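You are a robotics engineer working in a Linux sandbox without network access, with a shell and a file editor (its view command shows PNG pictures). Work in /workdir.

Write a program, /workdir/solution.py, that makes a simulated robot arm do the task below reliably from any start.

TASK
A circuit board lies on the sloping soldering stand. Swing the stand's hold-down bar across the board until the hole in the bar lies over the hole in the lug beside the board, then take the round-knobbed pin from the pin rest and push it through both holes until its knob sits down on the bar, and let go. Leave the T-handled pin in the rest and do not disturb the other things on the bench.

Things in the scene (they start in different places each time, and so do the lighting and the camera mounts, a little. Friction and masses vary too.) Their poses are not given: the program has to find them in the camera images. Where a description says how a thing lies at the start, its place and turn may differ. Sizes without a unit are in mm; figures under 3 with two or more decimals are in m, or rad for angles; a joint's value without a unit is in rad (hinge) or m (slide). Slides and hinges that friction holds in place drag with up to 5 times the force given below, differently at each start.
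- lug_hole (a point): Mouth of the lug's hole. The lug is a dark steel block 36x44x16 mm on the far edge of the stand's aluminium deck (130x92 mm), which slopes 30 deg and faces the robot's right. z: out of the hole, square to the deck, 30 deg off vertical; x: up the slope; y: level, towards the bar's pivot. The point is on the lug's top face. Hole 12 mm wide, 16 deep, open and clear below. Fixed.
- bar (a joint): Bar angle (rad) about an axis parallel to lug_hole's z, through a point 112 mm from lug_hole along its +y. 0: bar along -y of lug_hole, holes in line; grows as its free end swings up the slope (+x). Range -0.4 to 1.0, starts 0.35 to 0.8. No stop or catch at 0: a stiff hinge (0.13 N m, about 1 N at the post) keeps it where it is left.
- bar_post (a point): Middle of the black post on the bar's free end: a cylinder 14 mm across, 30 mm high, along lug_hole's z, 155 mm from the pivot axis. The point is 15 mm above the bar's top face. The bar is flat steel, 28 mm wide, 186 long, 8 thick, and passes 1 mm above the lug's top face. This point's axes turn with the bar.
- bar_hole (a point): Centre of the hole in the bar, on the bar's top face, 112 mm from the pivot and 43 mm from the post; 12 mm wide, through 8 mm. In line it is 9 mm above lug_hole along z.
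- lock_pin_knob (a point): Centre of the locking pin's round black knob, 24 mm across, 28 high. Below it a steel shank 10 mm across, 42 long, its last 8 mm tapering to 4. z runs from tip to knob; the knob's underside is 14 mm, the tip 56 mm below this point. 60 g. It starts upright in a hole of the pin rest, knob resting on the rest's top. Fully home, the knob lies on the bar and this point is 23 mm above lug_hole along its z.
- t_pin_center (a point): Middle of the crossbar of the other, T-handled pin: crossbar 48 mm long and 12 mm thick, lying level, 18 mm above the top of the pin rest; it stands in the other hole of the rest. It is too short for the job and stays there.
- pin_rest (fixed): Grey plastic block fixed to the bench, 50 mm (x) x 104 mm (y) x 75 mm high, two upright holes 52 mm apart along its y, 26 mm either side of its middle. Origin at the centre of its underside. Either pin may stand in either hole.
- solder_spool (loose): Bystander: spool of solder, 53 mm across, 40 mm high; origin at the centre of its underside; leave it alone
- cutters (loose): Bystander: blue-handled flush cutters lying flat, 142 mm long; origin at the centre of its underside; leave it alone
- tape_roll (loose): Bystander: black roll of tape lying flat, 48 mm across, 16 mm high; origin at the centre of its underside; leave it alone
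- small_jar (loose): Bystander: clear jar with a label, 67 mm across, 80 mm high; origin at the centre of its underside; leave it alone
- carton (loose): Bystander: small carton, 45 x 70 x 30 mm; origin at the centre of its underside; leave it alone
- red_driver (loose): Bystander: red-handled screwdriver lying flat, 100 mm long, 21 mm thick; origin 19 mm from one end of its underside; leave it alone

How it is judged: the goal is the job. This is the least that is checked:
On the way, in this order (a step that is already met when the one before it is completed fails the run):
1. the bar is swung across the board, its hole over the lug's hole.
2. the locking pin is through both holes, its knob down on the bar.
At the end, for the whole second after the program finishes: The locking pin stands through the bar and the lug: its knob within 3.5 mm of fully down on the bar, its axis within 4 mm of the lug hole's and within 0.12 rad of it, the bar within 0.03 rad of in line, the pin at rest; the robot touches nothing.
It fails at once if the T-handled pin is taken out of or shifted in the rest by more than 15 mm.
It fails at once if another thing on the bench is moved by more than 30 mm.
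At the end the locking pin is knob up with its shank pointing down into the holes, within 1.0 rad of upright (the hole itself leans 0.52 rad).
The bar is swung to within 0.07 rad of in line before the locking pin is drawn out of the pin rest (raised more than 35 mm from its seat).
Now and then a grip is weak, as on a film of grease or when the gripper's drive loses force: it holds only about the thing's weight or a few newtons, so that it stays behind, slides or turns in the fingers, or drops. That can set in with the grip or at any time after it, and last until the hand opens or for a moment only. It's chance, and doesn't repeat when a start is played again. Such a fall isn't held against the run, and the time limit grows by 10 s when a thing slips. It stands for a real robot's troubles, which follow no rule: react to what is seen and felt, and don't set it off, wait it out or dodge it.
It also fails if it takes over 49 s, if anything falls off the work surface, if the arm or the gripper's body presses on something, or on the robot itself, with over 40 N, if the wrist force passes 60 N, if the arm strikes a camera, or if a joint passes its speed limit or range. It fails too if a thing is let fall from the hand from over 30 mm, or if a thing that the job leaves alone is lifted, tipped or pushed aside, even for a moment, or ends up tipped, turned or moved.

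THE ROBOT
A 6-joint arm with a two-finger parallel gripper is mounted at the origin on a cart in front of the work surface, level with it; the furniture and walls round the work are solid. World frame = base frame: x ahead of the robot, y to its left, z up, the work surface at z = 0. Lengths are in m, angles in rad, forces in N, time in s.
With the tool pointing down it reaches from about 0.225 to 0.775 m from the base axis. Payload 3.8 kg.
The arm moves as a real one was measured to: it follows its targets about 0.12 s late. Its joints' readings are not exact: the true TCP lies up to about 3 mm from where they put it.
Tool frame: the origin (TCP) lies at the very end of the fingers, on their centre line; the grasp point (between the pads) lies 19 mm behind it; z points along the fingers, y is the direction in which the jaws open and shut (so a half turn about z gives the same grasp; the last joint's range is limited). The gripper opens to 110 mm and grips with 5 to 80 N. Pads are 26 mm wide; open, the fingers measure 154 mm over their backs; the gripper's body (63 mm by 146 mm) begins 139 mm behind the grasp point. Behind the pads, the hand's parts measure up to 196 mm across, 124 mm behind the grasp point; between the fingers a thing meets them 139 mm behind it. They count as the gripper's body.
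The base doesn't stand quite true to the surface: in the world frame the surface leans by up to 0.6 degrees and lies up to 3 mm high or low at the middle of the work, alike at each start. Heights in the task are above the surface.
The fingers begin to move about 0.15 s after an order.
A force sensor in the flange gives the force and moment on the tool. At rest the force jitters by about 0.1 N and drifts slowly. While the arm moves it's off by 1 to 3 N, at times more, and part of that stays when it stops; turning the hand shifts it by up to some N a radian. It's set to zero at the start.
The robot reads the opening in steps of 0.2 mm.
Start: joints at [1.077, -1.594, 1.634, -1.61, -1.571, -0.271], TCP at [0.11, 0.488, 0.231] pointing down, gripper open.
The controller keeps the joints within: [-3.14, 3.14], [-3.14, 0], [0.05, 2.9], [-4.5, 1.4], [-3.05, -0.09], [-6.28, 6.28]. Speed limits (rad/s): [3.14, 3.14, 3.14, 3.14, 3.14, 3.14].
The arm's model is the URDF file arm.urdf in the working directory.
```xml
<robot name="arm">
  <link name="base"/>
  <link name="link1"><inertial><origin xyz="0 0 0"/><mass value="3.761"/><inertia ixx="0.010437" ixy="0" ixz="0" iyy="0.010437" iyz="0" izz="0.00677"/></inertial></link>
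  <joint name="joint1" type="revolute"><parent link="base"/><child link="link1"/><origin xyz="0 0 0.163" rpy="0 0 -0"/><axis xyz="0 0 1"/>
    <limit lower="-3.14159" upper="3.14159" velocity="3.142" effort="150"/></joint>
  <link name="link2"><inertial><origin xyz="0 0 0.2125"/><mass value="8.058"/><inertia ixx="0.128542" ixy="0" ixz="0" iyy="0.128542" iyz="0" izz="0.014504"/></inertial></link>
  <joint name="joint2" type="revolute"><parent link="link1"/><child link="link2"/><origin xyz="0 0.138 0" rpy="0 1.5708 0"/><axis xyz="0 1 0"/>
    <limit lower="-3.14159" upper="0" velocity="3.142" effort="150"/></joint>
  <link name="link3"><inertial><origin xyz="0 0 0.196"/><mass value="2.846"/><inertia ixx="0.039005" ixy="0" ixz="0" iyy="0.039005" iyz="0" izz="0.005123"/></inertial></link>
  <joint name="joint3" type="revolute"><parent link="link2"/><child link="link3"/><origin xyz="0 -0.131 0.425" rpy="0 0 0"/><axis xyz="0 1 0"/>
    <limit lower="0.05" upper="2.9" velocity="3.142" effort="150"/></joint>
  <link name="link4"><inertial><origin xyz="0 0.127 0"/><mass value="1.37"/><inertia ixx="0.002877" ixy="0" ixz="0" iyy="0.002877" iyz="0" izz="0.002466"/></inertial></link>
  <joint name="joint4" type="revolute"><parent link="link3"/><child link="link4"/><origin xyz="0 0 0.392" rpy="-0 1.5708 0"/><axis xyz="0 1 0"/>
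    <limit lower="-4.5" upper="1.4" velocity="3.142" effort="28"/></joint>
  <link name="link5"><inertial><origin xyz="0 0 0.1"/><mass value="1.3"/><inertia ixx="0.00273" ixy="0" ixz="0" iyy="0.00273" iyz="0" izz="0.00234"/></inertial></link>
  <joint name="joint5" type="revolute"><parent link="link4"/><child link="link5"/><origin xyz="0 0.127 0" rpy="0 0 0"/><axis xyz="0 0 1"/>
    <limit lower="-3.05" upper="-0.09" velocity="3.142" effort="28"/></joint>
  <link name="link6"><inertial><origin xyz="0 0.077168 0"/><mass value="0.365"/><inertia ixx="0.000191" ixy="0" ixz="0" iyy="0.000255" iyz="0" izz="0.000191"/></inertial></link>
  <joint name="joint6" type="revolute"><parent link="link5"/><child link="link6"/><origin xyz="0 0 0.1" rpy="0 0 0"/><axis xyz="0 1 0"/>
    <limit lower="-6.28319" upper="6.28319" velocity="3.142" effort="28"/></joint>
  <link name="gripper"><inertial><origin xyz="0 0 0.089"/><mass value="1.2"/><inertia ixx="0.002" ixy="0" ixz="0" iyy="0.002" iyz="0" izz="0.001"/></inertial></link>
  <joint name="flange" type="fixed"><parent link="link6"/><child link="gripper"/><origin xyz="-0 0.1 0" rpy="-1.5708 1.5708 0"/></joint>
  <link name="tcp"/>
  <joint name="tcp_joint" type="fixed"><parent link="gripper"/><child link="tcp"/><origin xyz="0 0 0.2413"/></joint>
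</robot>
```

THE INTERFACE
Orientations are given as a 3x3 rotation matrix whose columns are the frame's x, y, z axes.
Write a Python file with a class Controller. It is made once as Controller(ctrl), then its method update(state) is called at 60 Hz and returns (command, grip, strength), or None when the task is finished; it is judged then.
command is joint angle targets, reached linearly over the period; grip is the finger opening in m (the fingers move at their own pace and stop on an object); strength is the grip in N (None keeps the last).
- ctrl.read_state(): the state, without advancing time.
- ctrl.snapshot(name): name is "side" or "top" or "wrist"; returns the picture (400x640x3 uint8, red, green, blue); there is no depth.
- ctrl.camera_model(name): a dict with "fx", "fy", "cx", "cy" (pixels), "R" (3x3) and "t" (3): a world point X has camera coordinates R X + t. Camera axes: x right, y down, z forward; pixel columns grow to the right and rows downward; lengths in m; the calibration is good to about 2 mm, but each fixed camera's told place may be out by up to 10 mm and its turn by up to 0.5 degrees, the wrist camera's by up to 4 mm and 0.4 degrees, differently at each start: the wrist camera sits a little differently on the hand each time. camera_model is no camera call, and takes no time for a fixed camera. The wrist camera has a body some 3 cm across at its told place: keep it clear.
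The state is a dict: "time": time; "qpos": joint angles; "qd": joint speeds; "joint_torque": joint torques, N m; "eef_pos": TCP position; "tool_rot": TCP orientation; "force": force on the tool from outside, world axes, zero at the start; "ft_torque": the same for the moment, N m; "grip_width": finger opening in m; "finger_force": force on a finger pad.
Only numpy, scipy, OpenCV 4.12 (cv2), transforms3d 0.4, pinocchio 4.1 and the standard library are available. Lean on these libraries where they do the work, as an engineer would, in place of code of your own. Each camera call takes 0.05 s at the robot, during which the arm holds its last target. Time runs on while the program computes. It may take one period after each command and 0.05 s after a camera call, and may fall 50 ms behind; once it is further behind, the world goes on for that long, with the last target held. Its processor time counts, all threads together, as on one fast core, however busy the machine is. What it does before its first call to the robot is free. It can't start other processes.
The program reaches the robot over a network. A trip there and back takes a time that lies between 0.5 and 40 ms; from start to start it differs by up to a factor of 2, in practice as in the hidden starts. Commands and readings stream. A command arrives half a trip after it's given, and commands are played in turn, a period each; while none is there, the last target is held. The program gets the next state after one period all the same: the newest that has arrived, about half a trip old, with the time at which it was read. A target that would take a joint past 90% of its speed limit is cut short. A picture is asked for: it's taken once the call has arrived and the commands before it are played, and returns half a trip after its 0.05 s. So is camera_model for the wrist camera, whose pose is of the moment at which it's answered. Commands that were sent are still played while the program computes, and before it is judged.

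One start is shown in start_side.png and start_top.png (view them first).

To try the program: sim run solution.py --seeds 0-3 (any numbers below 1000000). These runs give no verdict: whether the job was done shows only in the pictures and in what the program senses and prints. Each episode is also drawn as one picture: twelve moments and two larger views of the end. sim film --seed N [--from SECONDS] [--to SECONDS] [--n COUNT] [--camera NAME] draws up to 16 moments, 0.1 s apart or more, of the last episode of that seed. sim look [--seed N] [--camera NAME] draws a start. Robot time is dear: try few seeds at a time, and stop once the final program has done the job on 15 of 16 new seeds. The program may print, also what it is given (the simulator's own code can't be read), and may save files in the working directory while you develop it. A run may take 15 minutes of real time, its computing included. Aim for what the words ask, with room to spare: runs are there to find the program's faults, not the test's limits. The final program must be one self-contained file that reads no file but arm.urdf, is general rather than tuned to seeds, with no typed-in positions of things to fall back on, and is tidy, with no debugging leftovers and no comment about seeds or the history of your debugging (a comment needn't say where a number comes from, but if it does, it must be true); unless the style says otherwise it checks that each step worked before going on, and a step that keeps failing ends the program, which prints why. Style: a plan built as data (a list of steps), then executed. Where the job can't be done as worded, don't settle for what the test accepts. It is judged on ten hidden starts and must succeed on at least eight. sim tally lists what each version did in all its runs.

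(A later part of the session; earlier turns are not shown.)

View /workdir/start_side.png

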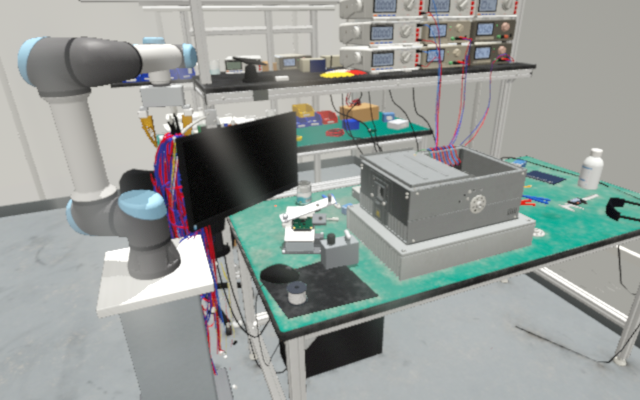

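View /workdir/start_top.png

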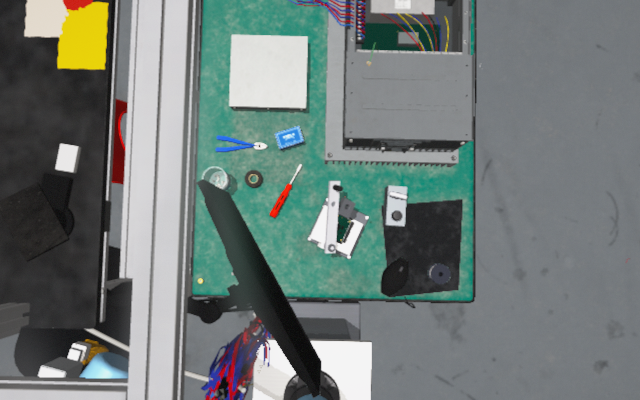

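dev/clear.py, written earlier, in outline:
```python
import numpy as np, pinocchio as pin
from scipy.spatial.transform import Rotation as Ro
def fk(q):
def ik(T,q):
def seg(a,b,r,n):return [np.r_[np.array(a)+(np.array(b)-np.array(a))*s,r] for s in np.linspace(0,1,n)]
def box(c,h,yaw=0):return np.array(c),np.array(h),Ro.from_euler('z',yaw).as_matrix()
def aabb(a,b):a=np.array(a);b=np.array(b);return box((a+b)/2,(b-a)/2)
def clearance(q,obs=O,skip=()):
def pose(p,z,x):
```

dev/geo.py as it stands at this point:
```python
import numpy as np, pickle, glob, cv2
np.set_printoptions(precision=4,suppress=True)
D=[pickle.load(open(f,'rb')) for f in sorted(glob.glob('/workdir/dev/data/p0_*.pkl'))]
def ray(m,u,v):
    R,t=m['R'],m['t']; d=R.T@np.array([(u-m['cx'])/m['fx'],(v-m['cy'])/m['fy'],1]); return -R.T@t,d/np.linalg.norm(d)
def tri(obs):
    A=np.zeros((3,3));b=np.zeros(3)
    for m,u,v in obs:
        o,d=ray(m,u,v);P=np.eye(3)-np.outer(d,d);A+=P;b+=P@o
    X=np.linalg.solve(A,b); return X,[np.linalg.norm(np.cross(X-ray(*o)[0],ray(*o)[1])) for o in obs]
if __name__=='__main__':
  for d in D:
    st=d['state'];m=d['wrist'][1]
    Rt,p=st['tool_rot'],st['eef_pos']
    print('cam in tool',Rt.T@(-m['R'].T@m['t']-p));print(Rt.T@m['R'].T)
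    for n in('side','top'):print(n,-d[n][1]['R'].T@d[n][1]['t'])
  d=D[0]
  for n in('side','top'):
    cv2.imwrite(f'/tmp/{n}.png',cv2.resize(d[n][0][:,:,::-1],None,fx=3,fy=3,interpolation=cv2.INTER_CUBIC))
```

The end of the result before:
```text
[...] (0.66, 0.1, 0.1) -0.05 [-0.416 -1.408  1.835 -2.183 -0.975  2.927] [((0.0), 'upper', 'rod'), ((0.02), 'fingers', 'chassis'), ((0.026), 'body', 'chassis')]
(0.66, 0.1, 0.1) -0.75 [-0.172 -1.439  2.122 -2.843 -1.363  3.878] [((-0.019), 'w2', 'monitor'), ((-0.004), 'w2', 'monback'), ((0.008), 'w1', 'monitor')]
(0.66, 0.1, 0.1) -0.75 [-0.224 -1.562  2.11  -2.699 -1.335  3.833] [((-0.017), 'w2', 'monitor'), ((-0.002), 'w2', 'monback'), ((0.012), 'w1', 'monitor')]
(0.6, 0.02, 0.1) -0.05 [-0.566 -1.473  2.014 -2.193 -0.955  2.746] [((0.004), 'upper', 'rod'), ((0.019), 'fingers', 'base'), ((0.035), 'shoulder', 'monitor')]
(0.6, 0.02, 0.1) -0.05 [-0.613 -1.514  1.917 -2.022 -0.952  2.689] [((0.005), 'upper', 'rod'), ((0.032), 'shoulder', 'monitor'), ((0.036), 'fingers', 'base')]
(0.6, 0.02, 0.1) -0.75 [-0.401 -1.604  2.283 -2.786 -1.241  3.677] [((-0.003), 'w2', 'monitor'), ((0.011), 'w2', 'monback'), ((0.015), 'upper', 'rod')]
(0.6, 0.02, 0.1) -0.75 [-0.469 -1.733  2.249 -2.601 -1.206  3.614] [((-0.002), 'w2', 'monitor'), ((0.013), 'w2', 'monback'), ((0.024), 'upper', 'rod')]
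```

```bash
cd /workdir/dev; cat > route.py <<'E'
from clear import *
import clear
from scipy.interpolate import CubicSpline
from scipy.optimize import minimize
O['rod']=box((.19,.335,.37),(.15,.01,.025),1.2)
O2=dict(O);O2.update(CAB)
names=[n for n in L if n not in('shoulder','upper')]
C=np.array([o[0] for o in O2.values()]);Hh=np.array([o[1] for o in O2.values()]);Rr=np.array([o[2] for o in O2.values()])
LS={n:np.array(L[n][1]) for n in L};HS=np.array(sum(H.values(),[]))
def cl(q):
    T=fk(q);P=[HS[:,:3]@T[:3,:3].T+T[:3,3]];r=[HS[:,3]]
    for n in names:
        A=Dt.oMi[L[n][0]].homogeneous;P.append(LS[n][:,:3]@A[:3,:3].T+A[:3,3]);r.append(LS[n][:,3])
    Ph=P[0];P=np.vstack(P);r=np.concatenate(r)
    d=np.abs(np.einsum('opi,oij->opj',P[None]-C[:,None],Rr))-Hh[:,None];d=np.linalg.norm(np.maximum(d,0),axis=2)+np.minimum(d.max(2),0)-r
    A=Dt.oMi[2].homogeneous;U=LS['upper'][:,:3]@A[:3,:3].T+A[:3,3]
    s=(np.linalg.norm(Ph[:,None]-U[None],axis=2)-HS[:,3:4]-.05).min()
    return np.r_[d.min(1),s]
QR=ik(pose((.44,-.13,.28),(0,0,-1),(1,0,0)),QW);print(QR,clearance(QR)[:3])
S=np.linspace(0,1,50)
def path(x):return CubicSpline([0,1/3,2/3,1],np.vstack([Q0,x.reshape(2,6),QR]),bc_type='natural')(S)
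def cost(x):
    p=path(x);c=np.array([cl(q) for q in p]);return np.exp(-c/.02).sum()+1.5*(np.diff(p,axis=0)**2).sum()
best=None
for x in ([1.1,-2.1,1.6,-1.9,-1.57,.6,-.1,-2.1,1.6,-1.9,-1.57,1.9],[1.1,-2.1,1.5,-1.2,-1.57,.6,-.1,-2.1,1.5,-1.2,-1.57,1.9],[1.1,-2.1,1.7,-1.4,-2.4,.6,-.1,-2.1,1.7,-1.4,-2.4,1.9],[1.1,-2.1,1.7,-1.4,-.7,.6,-.1,-2.1,1.7,-1.4,-.7,1.9]):
    r=minimize(cost,np.array(x),method='BFGS',options=dict(maxiter=60));print(r.fun,r.x.reshape(2,6))
    if best is None or r.fun<best.fun:best=r
p=path(np.round(best.x,2));print(p.min(0),p.max(0))
for q in p[::3]:print(q,fk(q)[:3,3],clearance(q,O2,('shoulder','upper'))[:2],clearance(q,O)[:1])
E
time python3 route.py | sed 's/np.float64//g'
```

```text
[-0.584 -1.692  1.599 -1.478 -1.571  2.558] [((0.034), 'shoulder', 'monitor'), ((0.049), 'upper', 'rod'), ((0.067), 'upper', 'monitor')]
2.016210992788051 [[ 1.437 -2.572  1.913 -1.987 -1.229  0.629]
 [-0.078 -2.459  1.928 -2.238 -1.581  1.574]]
2.0163084676314518 [[ 1.433 -2.574  1.913 -1.992 -1.229  0.633]
 [-0.084 -2.453  1.925 -2.234 -1.581  1.577]]
2.0162550794931717 [[ 1.435 -2.574  1.912 -1.988 -1.227  0.63 ]
 [-0.08  -2.459  1.927 -2.234 -1.574  1.572]]
2.0164646031674502 [[ 1.439 -2.573  1.912 -1.974 -1.221  0.628]
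 [-0.063 -2.474  1.931 -2.236 -1.577  1.57 ]]
[-0.584 -2.655  1.599 -2.26  -1.631 -0.271] [ 1.536 -1.594  1.967 -1.478 -1.228  2.558]
[ 1.077 -1.594  1.634 -1.61  -1.571 -0.271] [0.11  0.488 0.231] [((0.015), 'bracket', 'rod'), ((0.027), 'fingers', 'rod')] [((0.015), 'bracket', 'rod')]
[ 1.245 -1.817  1.693 -1.674 -1.471 -0.107] [-0.012  0.489  0.315] [((0.124), 'bracket', 'rod'), ((0.132), 'fingers', 'rod')] [((0.089), 'shoulder', 'monitor')]
[ 1.391 -2.031  1.75  -1.739 -1.38   0.058] [-0.12   0.452  0.394] [((0.155), 'bracket', 'cables'), ((0.157), 'w3', 'beam')] [((0.09), 'shoulder', 'monitor')]
[ 1.496 -2.226  1.803 -1.807 -1.303  0.223] [-0.195  0.395  0.462] [((0.118), 'w3', 'beam'), ((0.156), 'w2', 'beam')] [((0.09), 'shoulder', 'monitor')]
[ 1.536 -2.394  1.852 -1.878 -1.25   0.389] [-0.23   0.341  0.515] [((0.119), 'w3', 'beam'), ((0.149), 'w2', 'beam')] [((0.09), 'shoulder', 'monitor')]
[ 1.492 -2.526  1.894 -1.954 -1.228  0.555] [-0.225  0.314  0.555] [((0.15), 'w3', 'beam'), ((0.159), 'w2', 'beam')] [((0.09), 'shoulder', 'monitor')]
[ 1.344 -2.612  1.928 -2.036 -1.244  0.724] [-0.176  0.321  0.585] [((0.173), 'w2', 'beam'), ((0.173), 'w3', 'beam')] [((0.089), 'shoulder', 'monitor')]
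[ 1.101 -2.652  1.951 -2.119 -1.294  0.893] [-0.081  0.342  0.606] [((0.174), 'body', 'beam'), ((0.175), 'w2', 'beam')] [((0.087), 'shoulder', 'monitor')]
[ 0.799 -2.65   1.964 -2.19  -1.367  1.065] [0.048 0.341 0.62 ] [((0.142), 'fingers', 'cables'), ((0.158), 'bracket', 'cables')] [((0.082), 'shoulder', 'monitor')]
[ 0.473 -2.612  1.965 -2.241 -1.448  1.238] [0.186 0.293 0.626] [((0.123), 'fingers', 'shelf'), ((0.135), 'fingers', 'cables')] [((0.074), 'shoulder', 'monitor')]
[ 0.159 -2.543  1.953 -2.26  -1.525  1.413] [0.302 0.2   0.618] [((0.129), 'bracket', 'canti'), ((0.138), 'bracket', 'cables')] [((0.064), 'shoulder', 'monitor')]
[-0.106 -2.448  1.926 -2.235 -1.585  1.59 ] [0.378 0.089 0.595] [((0.127), 'body', 'canti'), ((0.133), 'w2', 'cables')] [((0.054), 'shoulder', 'monitor')]
[-0.298 -2.333  1.885 -2.161 -1.62   1.769] [ 0.421 -0.007  0.553] [((0.126), 'w3', 'beam'), ((0.132), 'fingers', 'monitor')] [((0.047), 'shoulder', 'monitor')]
[-0.427 -2.202  1.831 -2.044 -1.631  1.949] [ 0.444 -0.077  0.497] [((0.097), 'w3', 'canti'), ((0.123), 'w3', 'beam')] [((0.042), 'shoulder', 'monitor')]
[-0.507 -2.057  1.768 -1.896 -1.624  2.131] [ 0.454 -0.12   0.43 ] [((0.118), 'w3', 'canti'), ((0.133), 'bracket', 'monitor')] [((0.039), 'shoulder', 'monitor')]
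[-0.552 -1.904  1.698 -1.725 -1.606  2.314] [ 0.454 -0.136  0.361] [((0.123), 'elbow', 'cables'), ((0.142), 'bracket', 'monitor')] [((0.037), 'shoulder', 'monitor')]
[-0.577 -1.746  1.624 -1.54  -1.58   2.497] [ 0.445 -0.134  0.298] [((0.11), 'elbow', 'cables'), ((0.157), 'bracket', 'monitor')] [((0.035), 'shoulder', 'monitor')]

real	0m52.993s
user	0m53.245s
sys	0m0.164s
```

```bash
cd /workdir; cat > dev/probe1.py <<'E'
import numpy as np, pickle, pinocchio as pin
from scipy.interpolate import CubicSpline
M=pin.buildModelFromUrdf('arm.urdf');Dt=M.createData();F=M.getFrameId('tcp')
def fk(q):
    pin.framesForwardKinematics(M,Dt,np.array(q,float));return Dt.oMf[F].homogeneous.copy()
def ik(T,q):
    q=np.array(q,float)
    for i in range(100):
        C=fk(q);e=np.r_[T[:3,3]-C[:3,3],pin.log3(T[:3,:3]@C[:3,:3].T)]
        if np.abs(e).max()<1e-6:break
        J=pin.computeFrameJacobian(M,Dt,q,F,pin.LOCAL_WORLD_ALIGNED);d=np.linalg.solve(J.T@J+1e-6*np.eye(6),J.T@e);q+=d*min(1,.3/np.abs(d).max())
    return q
def pose(p,z,x):
    z=np.array(z,float);z/=np.linalg.norm(z);x=np.array(x,float);x-=z*(x@z);x/=np.linalg.norm(x);T=np.eye(4);T[:3,:3]=np.c_[x,np.cross(z,x),z];T[:3,3]=p;return T
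def lug(p,b):
    y=-np.array([np.cos(b),np.sin(b),0]);h=np.array([-np.sin(b),np.cos(b),0]);x=h*np.cos(np.pi/6)+[0,0,.5];T=np.eye(4);T[:3,:3]=np.c_[x,y,np.cross(x,y)];T[:3,3]=p;return T
class Controller:
    def __init__(s,c): s.c=c;s.g=s.run();s.log=[];s.shots=[];s.w=.11;s.q=None
    def update(s,st):
        s.st=st
        if s.q is None:s.q=st['qpos'].copy()
        s.log.append((st,s.q.copy()))
        try: next(s.g)
        except StopIteration:
            pickle.dump((s.log,s.shots),open('dev/data/survey.pkl','wb'));return None
        return s.q,s.w,20
    def spl(s,W,T):
        c=CubicSpline(np.linspace(0,1,len(W)+1),np.vstack([s.q]+W),bc_type='natural');n=int(T*60)
        for i in range(1,n+1):
            u=i/n;s.q=c(u*u*(3-2*u));yield
    def wait(s,t):
        for i in range(int(t*60)):yield
    def shot(s,n='wrist'):
        s.shots.append((n,s.c.snapshot(n),s.c.camera_model(n),s.c.read_state()))
    def view(s,T,t=1.):
        yield from s.spl([ik(T,s.q)],t);yield from s.wait(.4);s.shot()
    def run(s):
        s.shot('top');s.shot('side')
        yield from s.spl([[1.4,-2.45,1.85,-1.95,-1.25,.63],[-.08,-2.4,1.9,-2.2,-1.58,1.57],[-.584,-1.692,1.599,-1.478,-1.571,2.558]],4.)
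        yield from s.wait(.4);s.shot()
        G=lug((.559,-.044,.103),-.585)
        yield from s.view(G@pose((.02,0,.12),(0,0,-1),(0,-1,0)))
        yield from s.view(G@pose((.02,-.02,.07),(0,0,-1),(0,-1,0)))
        yield from s.view(G@pose((.02,0,.08),(0,-.3,-1),(0,-1,0)))
        yield from s.view(G@pose((.02,0,.1),(-.5,0,-1),(0,-1,0)))
        yield from s.view(pose((.54,-.22,.2),(.2,0,-1),(1,0,0)))
        yield from s.view(pose((.54,-.228,.14),(.36,0,-1),(1,0,0)))
        for w in(.06,.024,0):
            s.w=w;yield from s.wait(1.);s.shot()
E
sim run dev/probe1.py --seeds 2; cd dev; python3 -c "
import pickle,cv2,numpy as np
log,sh=pickle.load(open('data/survey.pkl','rb'))
ims=[s[1][:,:,::-1] for s in sh]
cv2.imwrite('/tmp/a.png',np.vstack([np.hstack(ims[i*3:i*3+3]) for i in range(4)]))
np.set_printoptions(precision=3,suppress=True,linewidth=170)
import pinocchio as pin
M=pin.buildModelFromUrdf('../arm.urdf');D=M.createData()
for st,q in log[::15]: print(round(st['time'],2),st['force'],st['joint_torque']-pin.computeGeneralizedGravity(M,D,st['qpos']),(st['qpos']-q)*1000,round(st['grip_width'],4))
"
```

View /tmp/a.png

```text
seed 2: ran (17.92 s, 0.07 s of it while the program computed)
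  peaks (forces smoothed over 0.04 s; joint_speed as a share of its limit): {'wrist_N': 2.05, 'joint_speed': 0.61}
seed 2 drawn, picture: /workdir/pics/film_4_2.png
1 run
0.0 [0. 0. 0.] [ 0.207 -0.159  0.01  -0.006 -0.001 -0.014] [0. 0. 0. 0. 0. 0.] 0.1104
0.36 [ 0.345 -0.436 -1.206] [ 3.591 -5.286 -0.282 -0.083  0.228  0.188] [-19.663  24.022  -5.227   6.674 -11.579 -19.936] 0.11
0.61 [ 0.116  0.463 -1.744] [ 3.029 -4.924  0.077 -0.024  0.197  0.202] [-44.248  54.459 -12.014  15.449 -26.347 -45.984] 0.11
0.86 [ 2.699  0.09  -0.496] [ 1.635 -3.948  0.215 -0.011  0.089  0.184] [-60.042  78.674 -17.856  23.3   -37.162 -68.484] 0.11
1.11 [0.15  0.395 1.424] [-0.558 -2.026  0.498 -0.019 -0.025  0.167] [-57.891  93.155 -22.15   31.007 -40.661 -87.391] 0.11
1.36 [-2.219 -1.227 -4.032] [-3.818  0.819  0.871 -0.042 -0.205  0.153] [ -25.921   93.378  -24.398   39.381  -32.526 -102.756] 0.11
1.61 [-0.582 -1.519 -1.34 ] [-8.48   4.235  1.244 -0.043 -0.439  0.167] [  47.12    75.721  -24.103   49.24    -8.982 -114.663] 0.11
1.86 [-2.235 -2.738 -3.06 ] [-11.097   6.637   1.127   0.026  -0.527   0.103] [ 153.632   40.485  -20.878   57.927   27.574 -123.325] 0.11
2.11 [-1.858 -1.531 -5.106] [-6.466  6.229  0.146  0.1   -0.392  0.058] [ 224.349    1.627  -12.688   50.56    52.58  -128.43 ] 0.11
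2.36 [-3.556  3.479 -2.481] [-0.08   4.597 -0.832  0.176 -0.22   0.06 ] [ 231.007  -33.072    0.076   22.811   55.729 -129.725] 0.11
2.61 [-3.116  3.794 -2.223] [ 5.595  2.305 -1.205  0.325  0.06   0.037] [ 174.931  -59.592   15.676  -21.532   37.297 -127.036] 0.11
2.86 [-3.807  2.969 -2.337] [ 5.314  0.729 -0.754  0.281  0.222 -0.026] [  99.754  -74.933   28.424  -62.474   12.568 -119.79 ] 0.11
3.11 [-1.915  3.314 -1.178] [ 3.293 -0.439 -0.231  0.131  0.141 -0.012] [  50.113  -78.06    33.564  -81.255   -2.495 -107.502] 0.11
3.36 [-2.343  1.677  0.252] [ 1.847 -1.426  0.061 -0.012  0.082 -0.098] [ 23.233 -70.714  32.047 -80.287  -8.647 -90.175] 0.11
3.61 [-2.182  2.175 -0.146] [ 1.016 -2.372  0.151 -0.129 -0.026 -0.137] [ 10.931 -55.198  25.642 -64.975  -8.86  -68.238] 0.11
3.86 [-1.343  2.166  1.378] [ 0.714 -3.076  0.168 -0.196 -0.043 -0.171] [  5.276 -33.905  16.026 -40.597  -5.914 -41.773] 0.11
4.11 [-1.271  2.601 -0.059] [ 0.73  -3.758  0.191 -0.267 -0.065 -0.24 ] [  1.244  -8.484   4.26  -10.552  -1.516 -10.976] 0.11
4.36 [-1.207  2.691  0.298] [ 0.014 -0.365  0.043  0.007 -0.034 -0.003] [ 0.008 -0.072  0.084 -0.34  -0.052 -0.308] 0.11
4.67 [-1.303  2.8    1.287] [-1.155  1.324  1.351 -0.044  0.276  0.231] [  4.156  -2.61   -4.415   4.564 -13.515 -10.608] 0.11
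4.92 [-2.773  2.08   0.037] [-1.693  1.999  1.903 -0.075  0.398  0.333] [ 22.273 -13.825 -23.759  24.472 -72.83  -56.971] 0.11
5.17 [-1.316  1.52  -0.777] [-0.401 -0.059  0.244 -0.047  0.059  0.044] [ 28.285 -17.397 -30.115  31.286 -92.897 -72.698] 0.11
5.42 [-1.24   2.974  0.52 ] [ 1.105 -1.758 -1.328  0.071 -0.256 -0.211] [ 19.843 -12.06  -21.202  22.17  -65.801 -51.517] 0.11
5.67 [-0.487  1.186  0.329] [ 1.385 -2.018 -1.614  0.077 -0.253 -0.249] [ 1.811 -0.949 -1.93   2.275 -6.743 -5.325] 0.11
5.92 [-1.348  1.264  1.391] [-0.053 -0.135 -0.005  0.012  0.041 -0.017] [ 0.023  0.035 -0.082  0.019 -0.083 -0.105] 0.11
6.24 [-1.239  1.204  1.403] [ 0.592  1.409  0.754 -0.062  0.016  0.066] [-4.324 -6.415 -3.038 11.632 -0.319 -4.898] 0.11
6.49 [-0.765  1.539  1.607] [ 0.31   0.704  0.391 -0.082  0.029  0.066] [ -9.436 -13.777  -6.503  25.44   -0.716 -10.789] 0.11
6.74 [0.458 1.674 0.636] [-0.122 -0.335 -0.073  0.048  0.011 -0.014] [ -9.572 -13.898  -6.595  25.954  -0.715 -10.96 ] 0.11
6.99 [-0.601  1.077  1.13 ] [-0.641 -1.059 -0.53   0.076  0.055 -0.059] [-4.413 -6.579 -3.044 12.333 -0.373 -5.198] 0.11
7.24 [-0.946  1.388  1.262] [-0.178 -0.352 -0.033  0.044  0.054 -0.017] [-0.103 -0.176 -0.072  0.466 -0.019 -0.194] 0.11
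7.55 [-1.011  1.645  1.251] [-0.078 -0.441  0.338 -0.027  0.016 -0.01 ] [ 0.199  1.845 -2.39   2.852 -0.12  -1.056] 0.11
7.8 [-0.829  1.423  1.18 ] [ 0.105 -3.459  2.979 -0.295  0.077  0.128] [  3.033  31.704 -40.821  48.729  -1.924 -17.363] 0.11
8.05 [-0.399  1.998  1.502] [-0.011 -1.066  1.054 -0.074  0.057  0.056] [  4.502  46.026 -59.535  71.456  -2.783 -25.49 ] 0.11
8.3 [-1.028  2.23   1.034] [-0.14   1.42  -1.307  0.169  0.052 -0.025] [  3.623  36.978 -48.006  57.817  -2.244 -20.584] 0.11
8.55 [-0.776  2.042  0.504] [-0.313  3.617 -3.685  0.305  0.013 -0.141] [ 0.753  6.482 -8.585 10.79  -0.428 -3.803] 0.11
8.8 [-0.81   1.423  0.726] [-0.019 -0.045 -0.098 -0.004  0.049  0.002] [ 0.021  0.05  -0.221  0.266 -0.02  -0.071] 0.11
9.11 [-1.397  1.446  0.527] [ 2.583  2.351 -5.056  0.304 -0.329  0.108] [-14.883 -13.757  26.525 -25.265  24.228  -7.154] 0.11
9.36 [-0.646  1.995  1.49 ] [ 2.258  1.925 -3.585  0.237 -0.228  0.104] [-45.848 -42.65   80.916 -77.945  74.356 -21.873] 0.11
9.61 [-0.328  0.891 -0.016] [ 0.435 -0.177  0.145  0.033  0.024  0.008] [-51.795 -48.07   91.255 -88.405  84.336 -24.824] 0.11
9.86 [ 0.382  2.212 -0.398] [-2.248 -2.277  3.812 -0.215  0.284 -0.123] [-30.781 -28.513  54.343 -53.06   50.546 -14.864] 0.11
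10.11 [-0.025  2.158 -0.384] [-1.155 -1.278  1.645 -0.088  0.123 -0.022] [-1.466 -1.435  2.872 -3.108  3.007 -0.887] 0.11
10.36 [ 0.004  1.948 -0.331] [-0.018 -0.231  0.042  0.036 -0.014  0.007] [-0.002 -0.007  0.088 -0.012  0.103 -0.035] 0.11
10.67 [ 0.317  3.796 -0.921] [-4.064 -0.05   0.685 -0.217 -0.059 -0.798] [28.454  2.688 -8.139 19.705 -6.594 85.873] 0.11
10.92 [-0.872  2.992  1.859] [-1.69  -0.274  0.349 -0.053 -0.049 -0.316] [ 48.936   4.755 -14.051  34.195 -11.647 149.454] 0.11
11.17 [-2.038  3.461  0.394] [ 1.072 -0.452 -0.193  0.089  0.     0.213] [ 44.231   4.362 -12.727  31.142 -10.653 136.03 ] 0.11
11.42 [-0.79   2.37   0.693] [ 3.978 -0.434 -0.782  0.195  0.085  0.806] [13.983  1.429 -4.142 10.023 -3.609 44.194] 0.11
11.67 [-1.482  3.076 -0.176] [ 0.17  -0.171 -0.07   0.014 -0.039  0.062] [ 0.195  0.061 -0.05   0.243 -0.033  1.162] 0.11
11.98 [-1.343  3.194  0.396] [-0.662 -0.04   1.657 -0.112  0.046 -0.006] [ 2.129  0.861 -6.818  8.453 -2.966  1.555] 0.11
12.23 [0.168 1.949 0.877] [-0.86  -0.019  2.381 -0.164  0.077 -0.048] [ 11.326   4.912 -36.617  45.265 -15.916   8.319] 0.11
12.48 [-0.981  1.44   0.302] [-0.191 -0.287  0.393 -0.08  -0.013 -0.   ] [ 14.356   6.297 -46.467  57.959 -20.399  10.586] 0.11
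12.73 [-0.599  2.52   0.328] [ 0.452 -0.348 -1.717  0.112 -0.044  0.041] [ 10.154   4.508 -32.72   41.1   -14.45    7.54 ] 0.11
12.98 [-1.544  2.323 -0.146] [ 0.569 -0.23  -1.645  0.065 -0.029  0.058] [ 0.973  0.476 -3.188  4.295 -1.522  0.768] 0.11
13.23 [-1.667  2.934  0.193] [-0.065 -0.129 -0.05  -0.014 -0.024 -0.004] [-0.011 -0.004 -0.056  0.107  0.038  0.   ] 0.11
13.55 [-1.501  2.703  0.048] [-0.076 -0.137  0.002 -0.042  0.016  0.027] [ 0.025 -0.004  0.016  0.011 -0.022 -0.06 ] 0.1032
13.8 [-1.648  2.742  0.244] [-0.073 -0.125  0.006 -0.049 -0.013 -0.012] [ 0.025  0.032  0.016 -0.013  0.002 -0.036] 0.0605
14.05 [-1.255  2.852  0.528] [-0.073 -0.153 -0.031 -0.048  0.022 -0.01 ] [-0.023  0.032  0.004 -0.001  0.014 -0.012] 0.0601
14.3 [-1.342  2.838  0.443] [-0.095 -0.123  0.008 -0.048  0.029 -0.029] [ 0.025 -0.028 -0.02  -0.037  0.002  0.024] 0.0601
14.62 [-1.636  2.923  0.367] [-0.074 -0.145  0.008 -0.009 -0.013  0.006] [-0.035  0.044  0.004  0.011 -0.034 -0.024] 0.0532
14.87 [-1.442  2.788  0.291] [-0.083 -0.135 -0.007 -0.039  0.008 -0.013] [ 0.013 -0.04  -0.032 -0.013  0.026  0.024] 0.0242
15.12 [-1.714  2.864  0.307] [-0.074 -0.129  0.005 -0.005 -0.007  0.023] [ 0.013 -0.004 -0.008 -0.037  0.014 -0.024] 0.024
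15.37 [-1.538  2.862  0.362] [-0.097 -0.133  0.024 -0.005  0.005  0.031] [ 0.013 -0.016 -0.02  -0.025  0.038  0.012] 0.024
15.68 [-1.41   2.797  0.281] [-0.073 -0.122 -0.006 -0.046  0.01  -0.019] [ 0.025  0.032  0.004 -0.049 -0.046  0.036] 0.0172
15.93 [-1.647  2.933  0.433] [-0.096 -0.109 -0.039 -0.019 -0.022 -0.02 ] [-0.023 -0.004  0.04   0.023  0.014 -0.024] 0.0004
16.18 [-1.525  2.654  0.274] [-0.049 -0.136  0.024 -0.029  0.013  0.016] [ 0.013 -0.052  0.028  0.035 -0.01  -0.012] 0.0004
16.43 [-1.481  2.646  0.338] [-0.073 -0.129 -0.029 -0.025  0.002  0.009] [-0.023  0.008  0.004 -0.025 -0.034 -0.012] 0.0004
```

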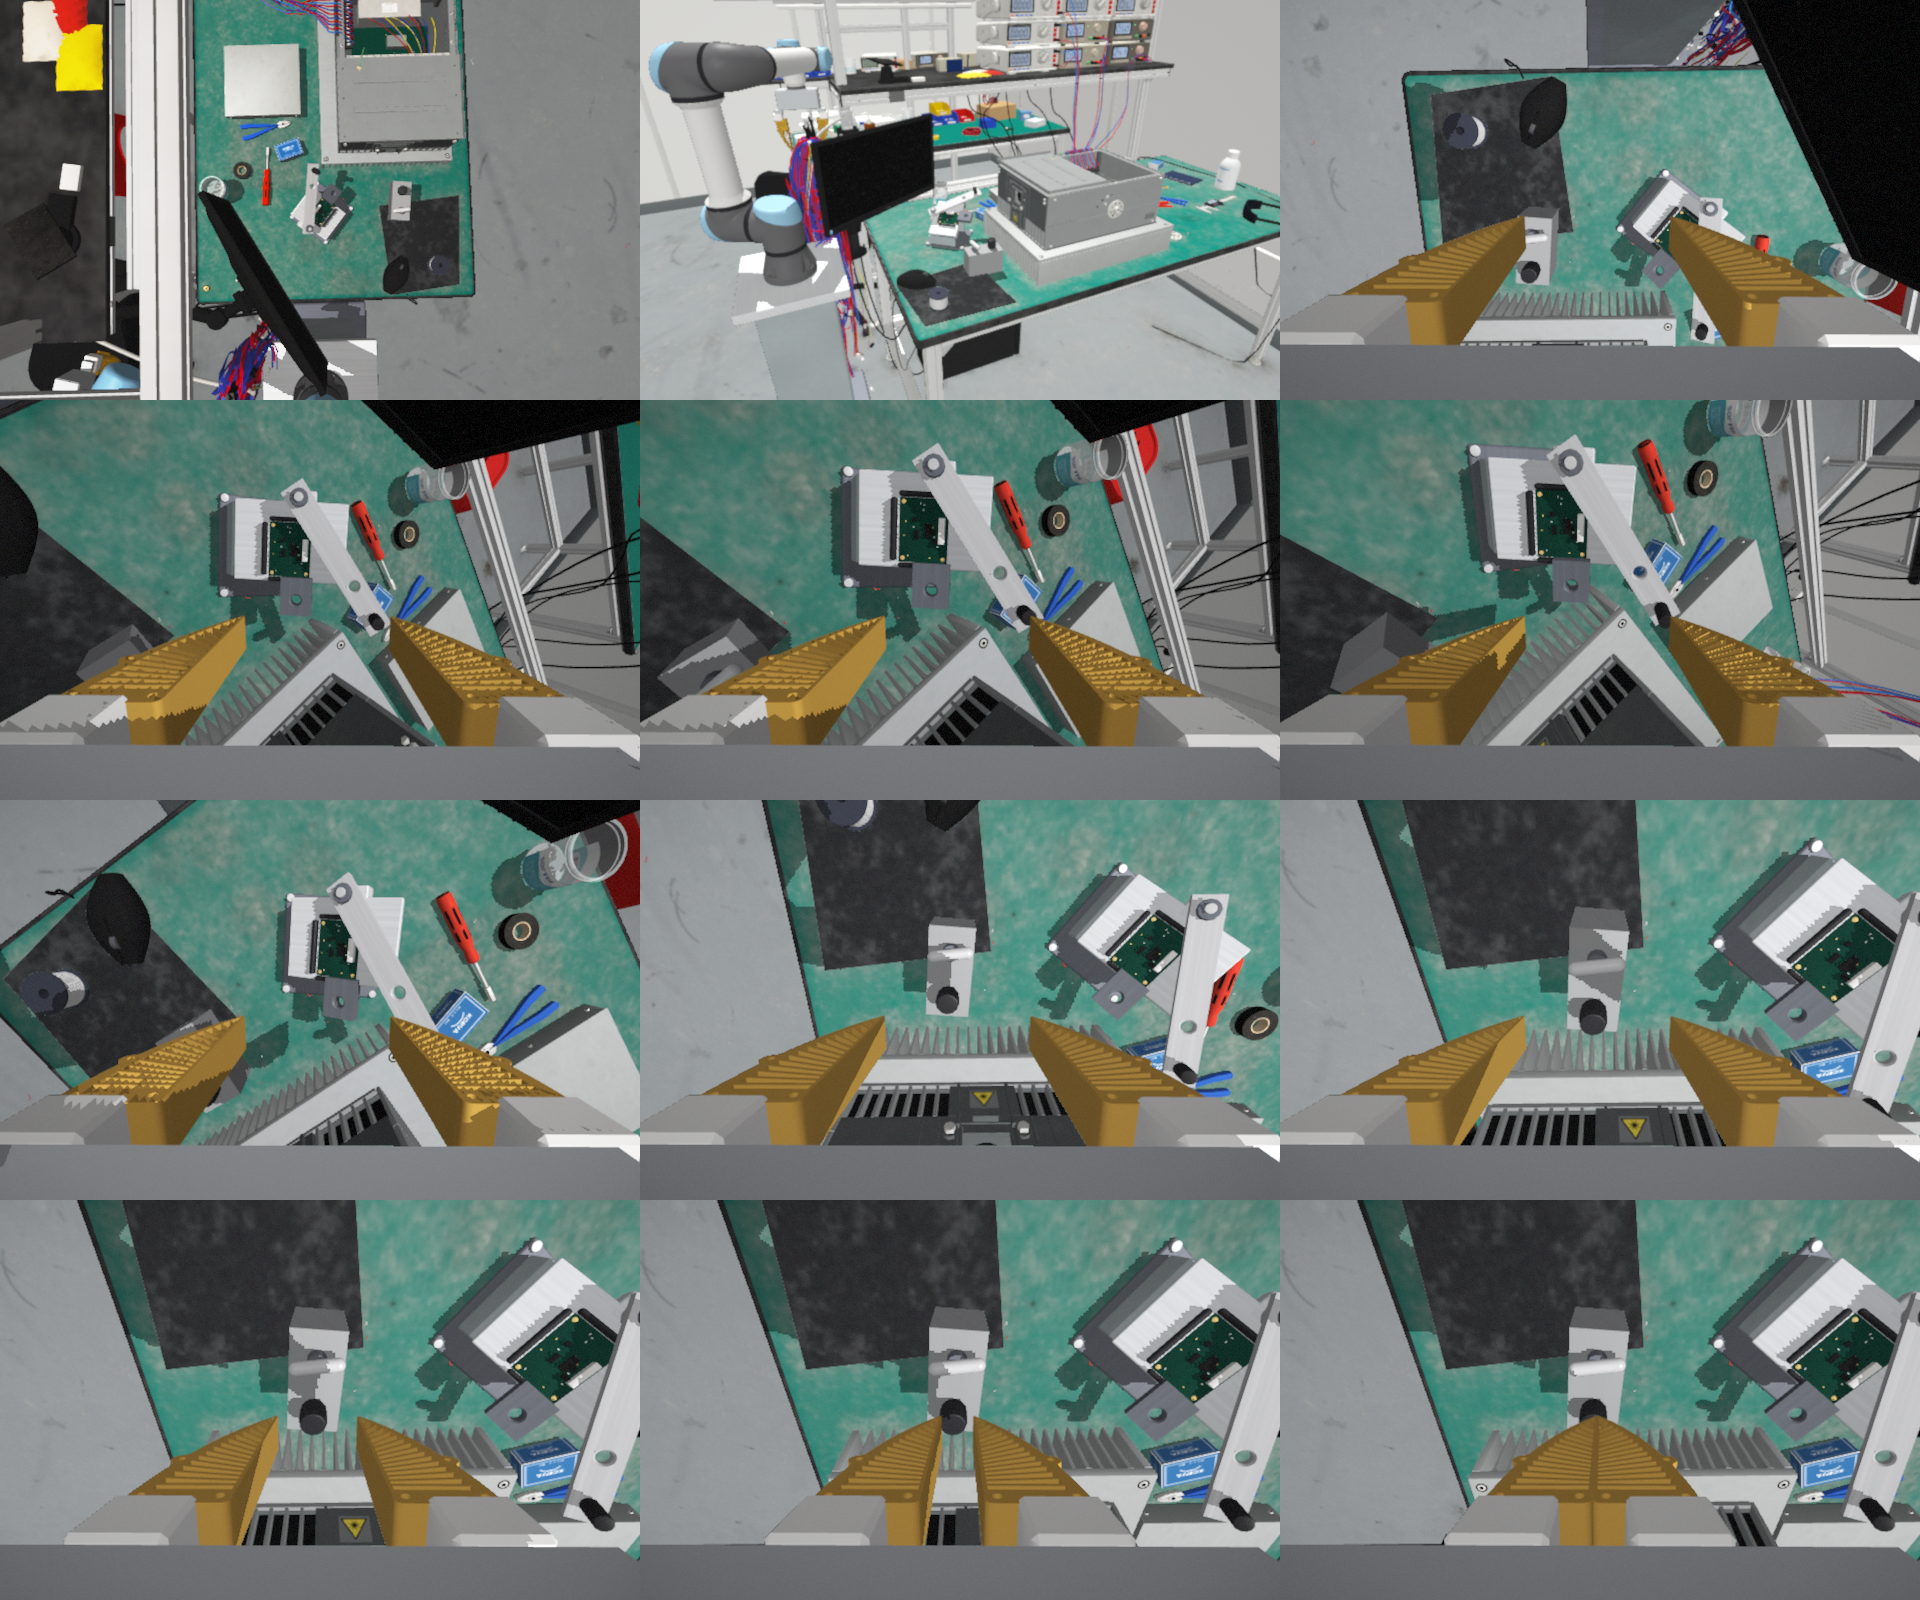

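```bash
cd /workdir/dev; cat > g4.py <<'E'
from geo import *
from clear import lug
log,sh=pickle.load(open('data/survey.pkl','rb'))
def ortho(im,m,G,z,x0=-.1,x1=.13,y0=-.07,y1=.15,s=4000):
    xs=np.arange(x0,x1,1/s);ys=np.arange(y1,y0,-1/s);X,Y=np.meshgrid(xs,ys);P=np.stack([X,Y,X*0+z],-1)@G[:3,:3].T+G[:3,3]
    C=P@m['R'].T+m['t'];o=cv2.remap(im[:,:,::-1],(C[...,0]/C[...,2]*m['fx']+m['cx']).astype('f'),(C[...,1]/C[...,2]*m['fy']+m['cy']).astype('f'),cv2.INTER_CUBIC)
    return o
if __name__=='__main__':
    def crop(i,x0,x1,y0,y1,s):
        a=sh[i][1][y0:y1,x0:x1,::-1]; a=(255*(a/255.)**.8).astype(np.uint8)
        a=cv2.resize(a,None,fx=s,fy=s,interpolation=cv2.INTER_CUBIC)
        for x in range(x0,x1,10): cv2.putText(a,str(x),(int((x-x0+.5)*s),12),0,.4,(0,0,255));cv2.line(a,(int((x-x0+.5)*s),0),(int((x-x0+.5)*s),20),(0,0,255))
        for y in range(y0,y1,10): cv2.putText(a,str(y),(0,int((y-y0+.5)*s)),0,.4,(0,0,255));cv2.line(a,(0,int((y-y0+.5)*s)),(30,int((y-y0+.5)*s)),(0,0,255))
        return a
    cv2.imwrite('/tmp/a.png',np.hstack([crop(4,190,410,30,250,4),crop(8,420,640,30,250,4)]))
    cv2.imwrite('/tmp/b.png',np.hstack([crop(10,250,390,90,300,5),crop(7,250,390,90,300,5)]))
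E
python3 g4.py
```

View /tmp/a.png

View /tmp/b.png

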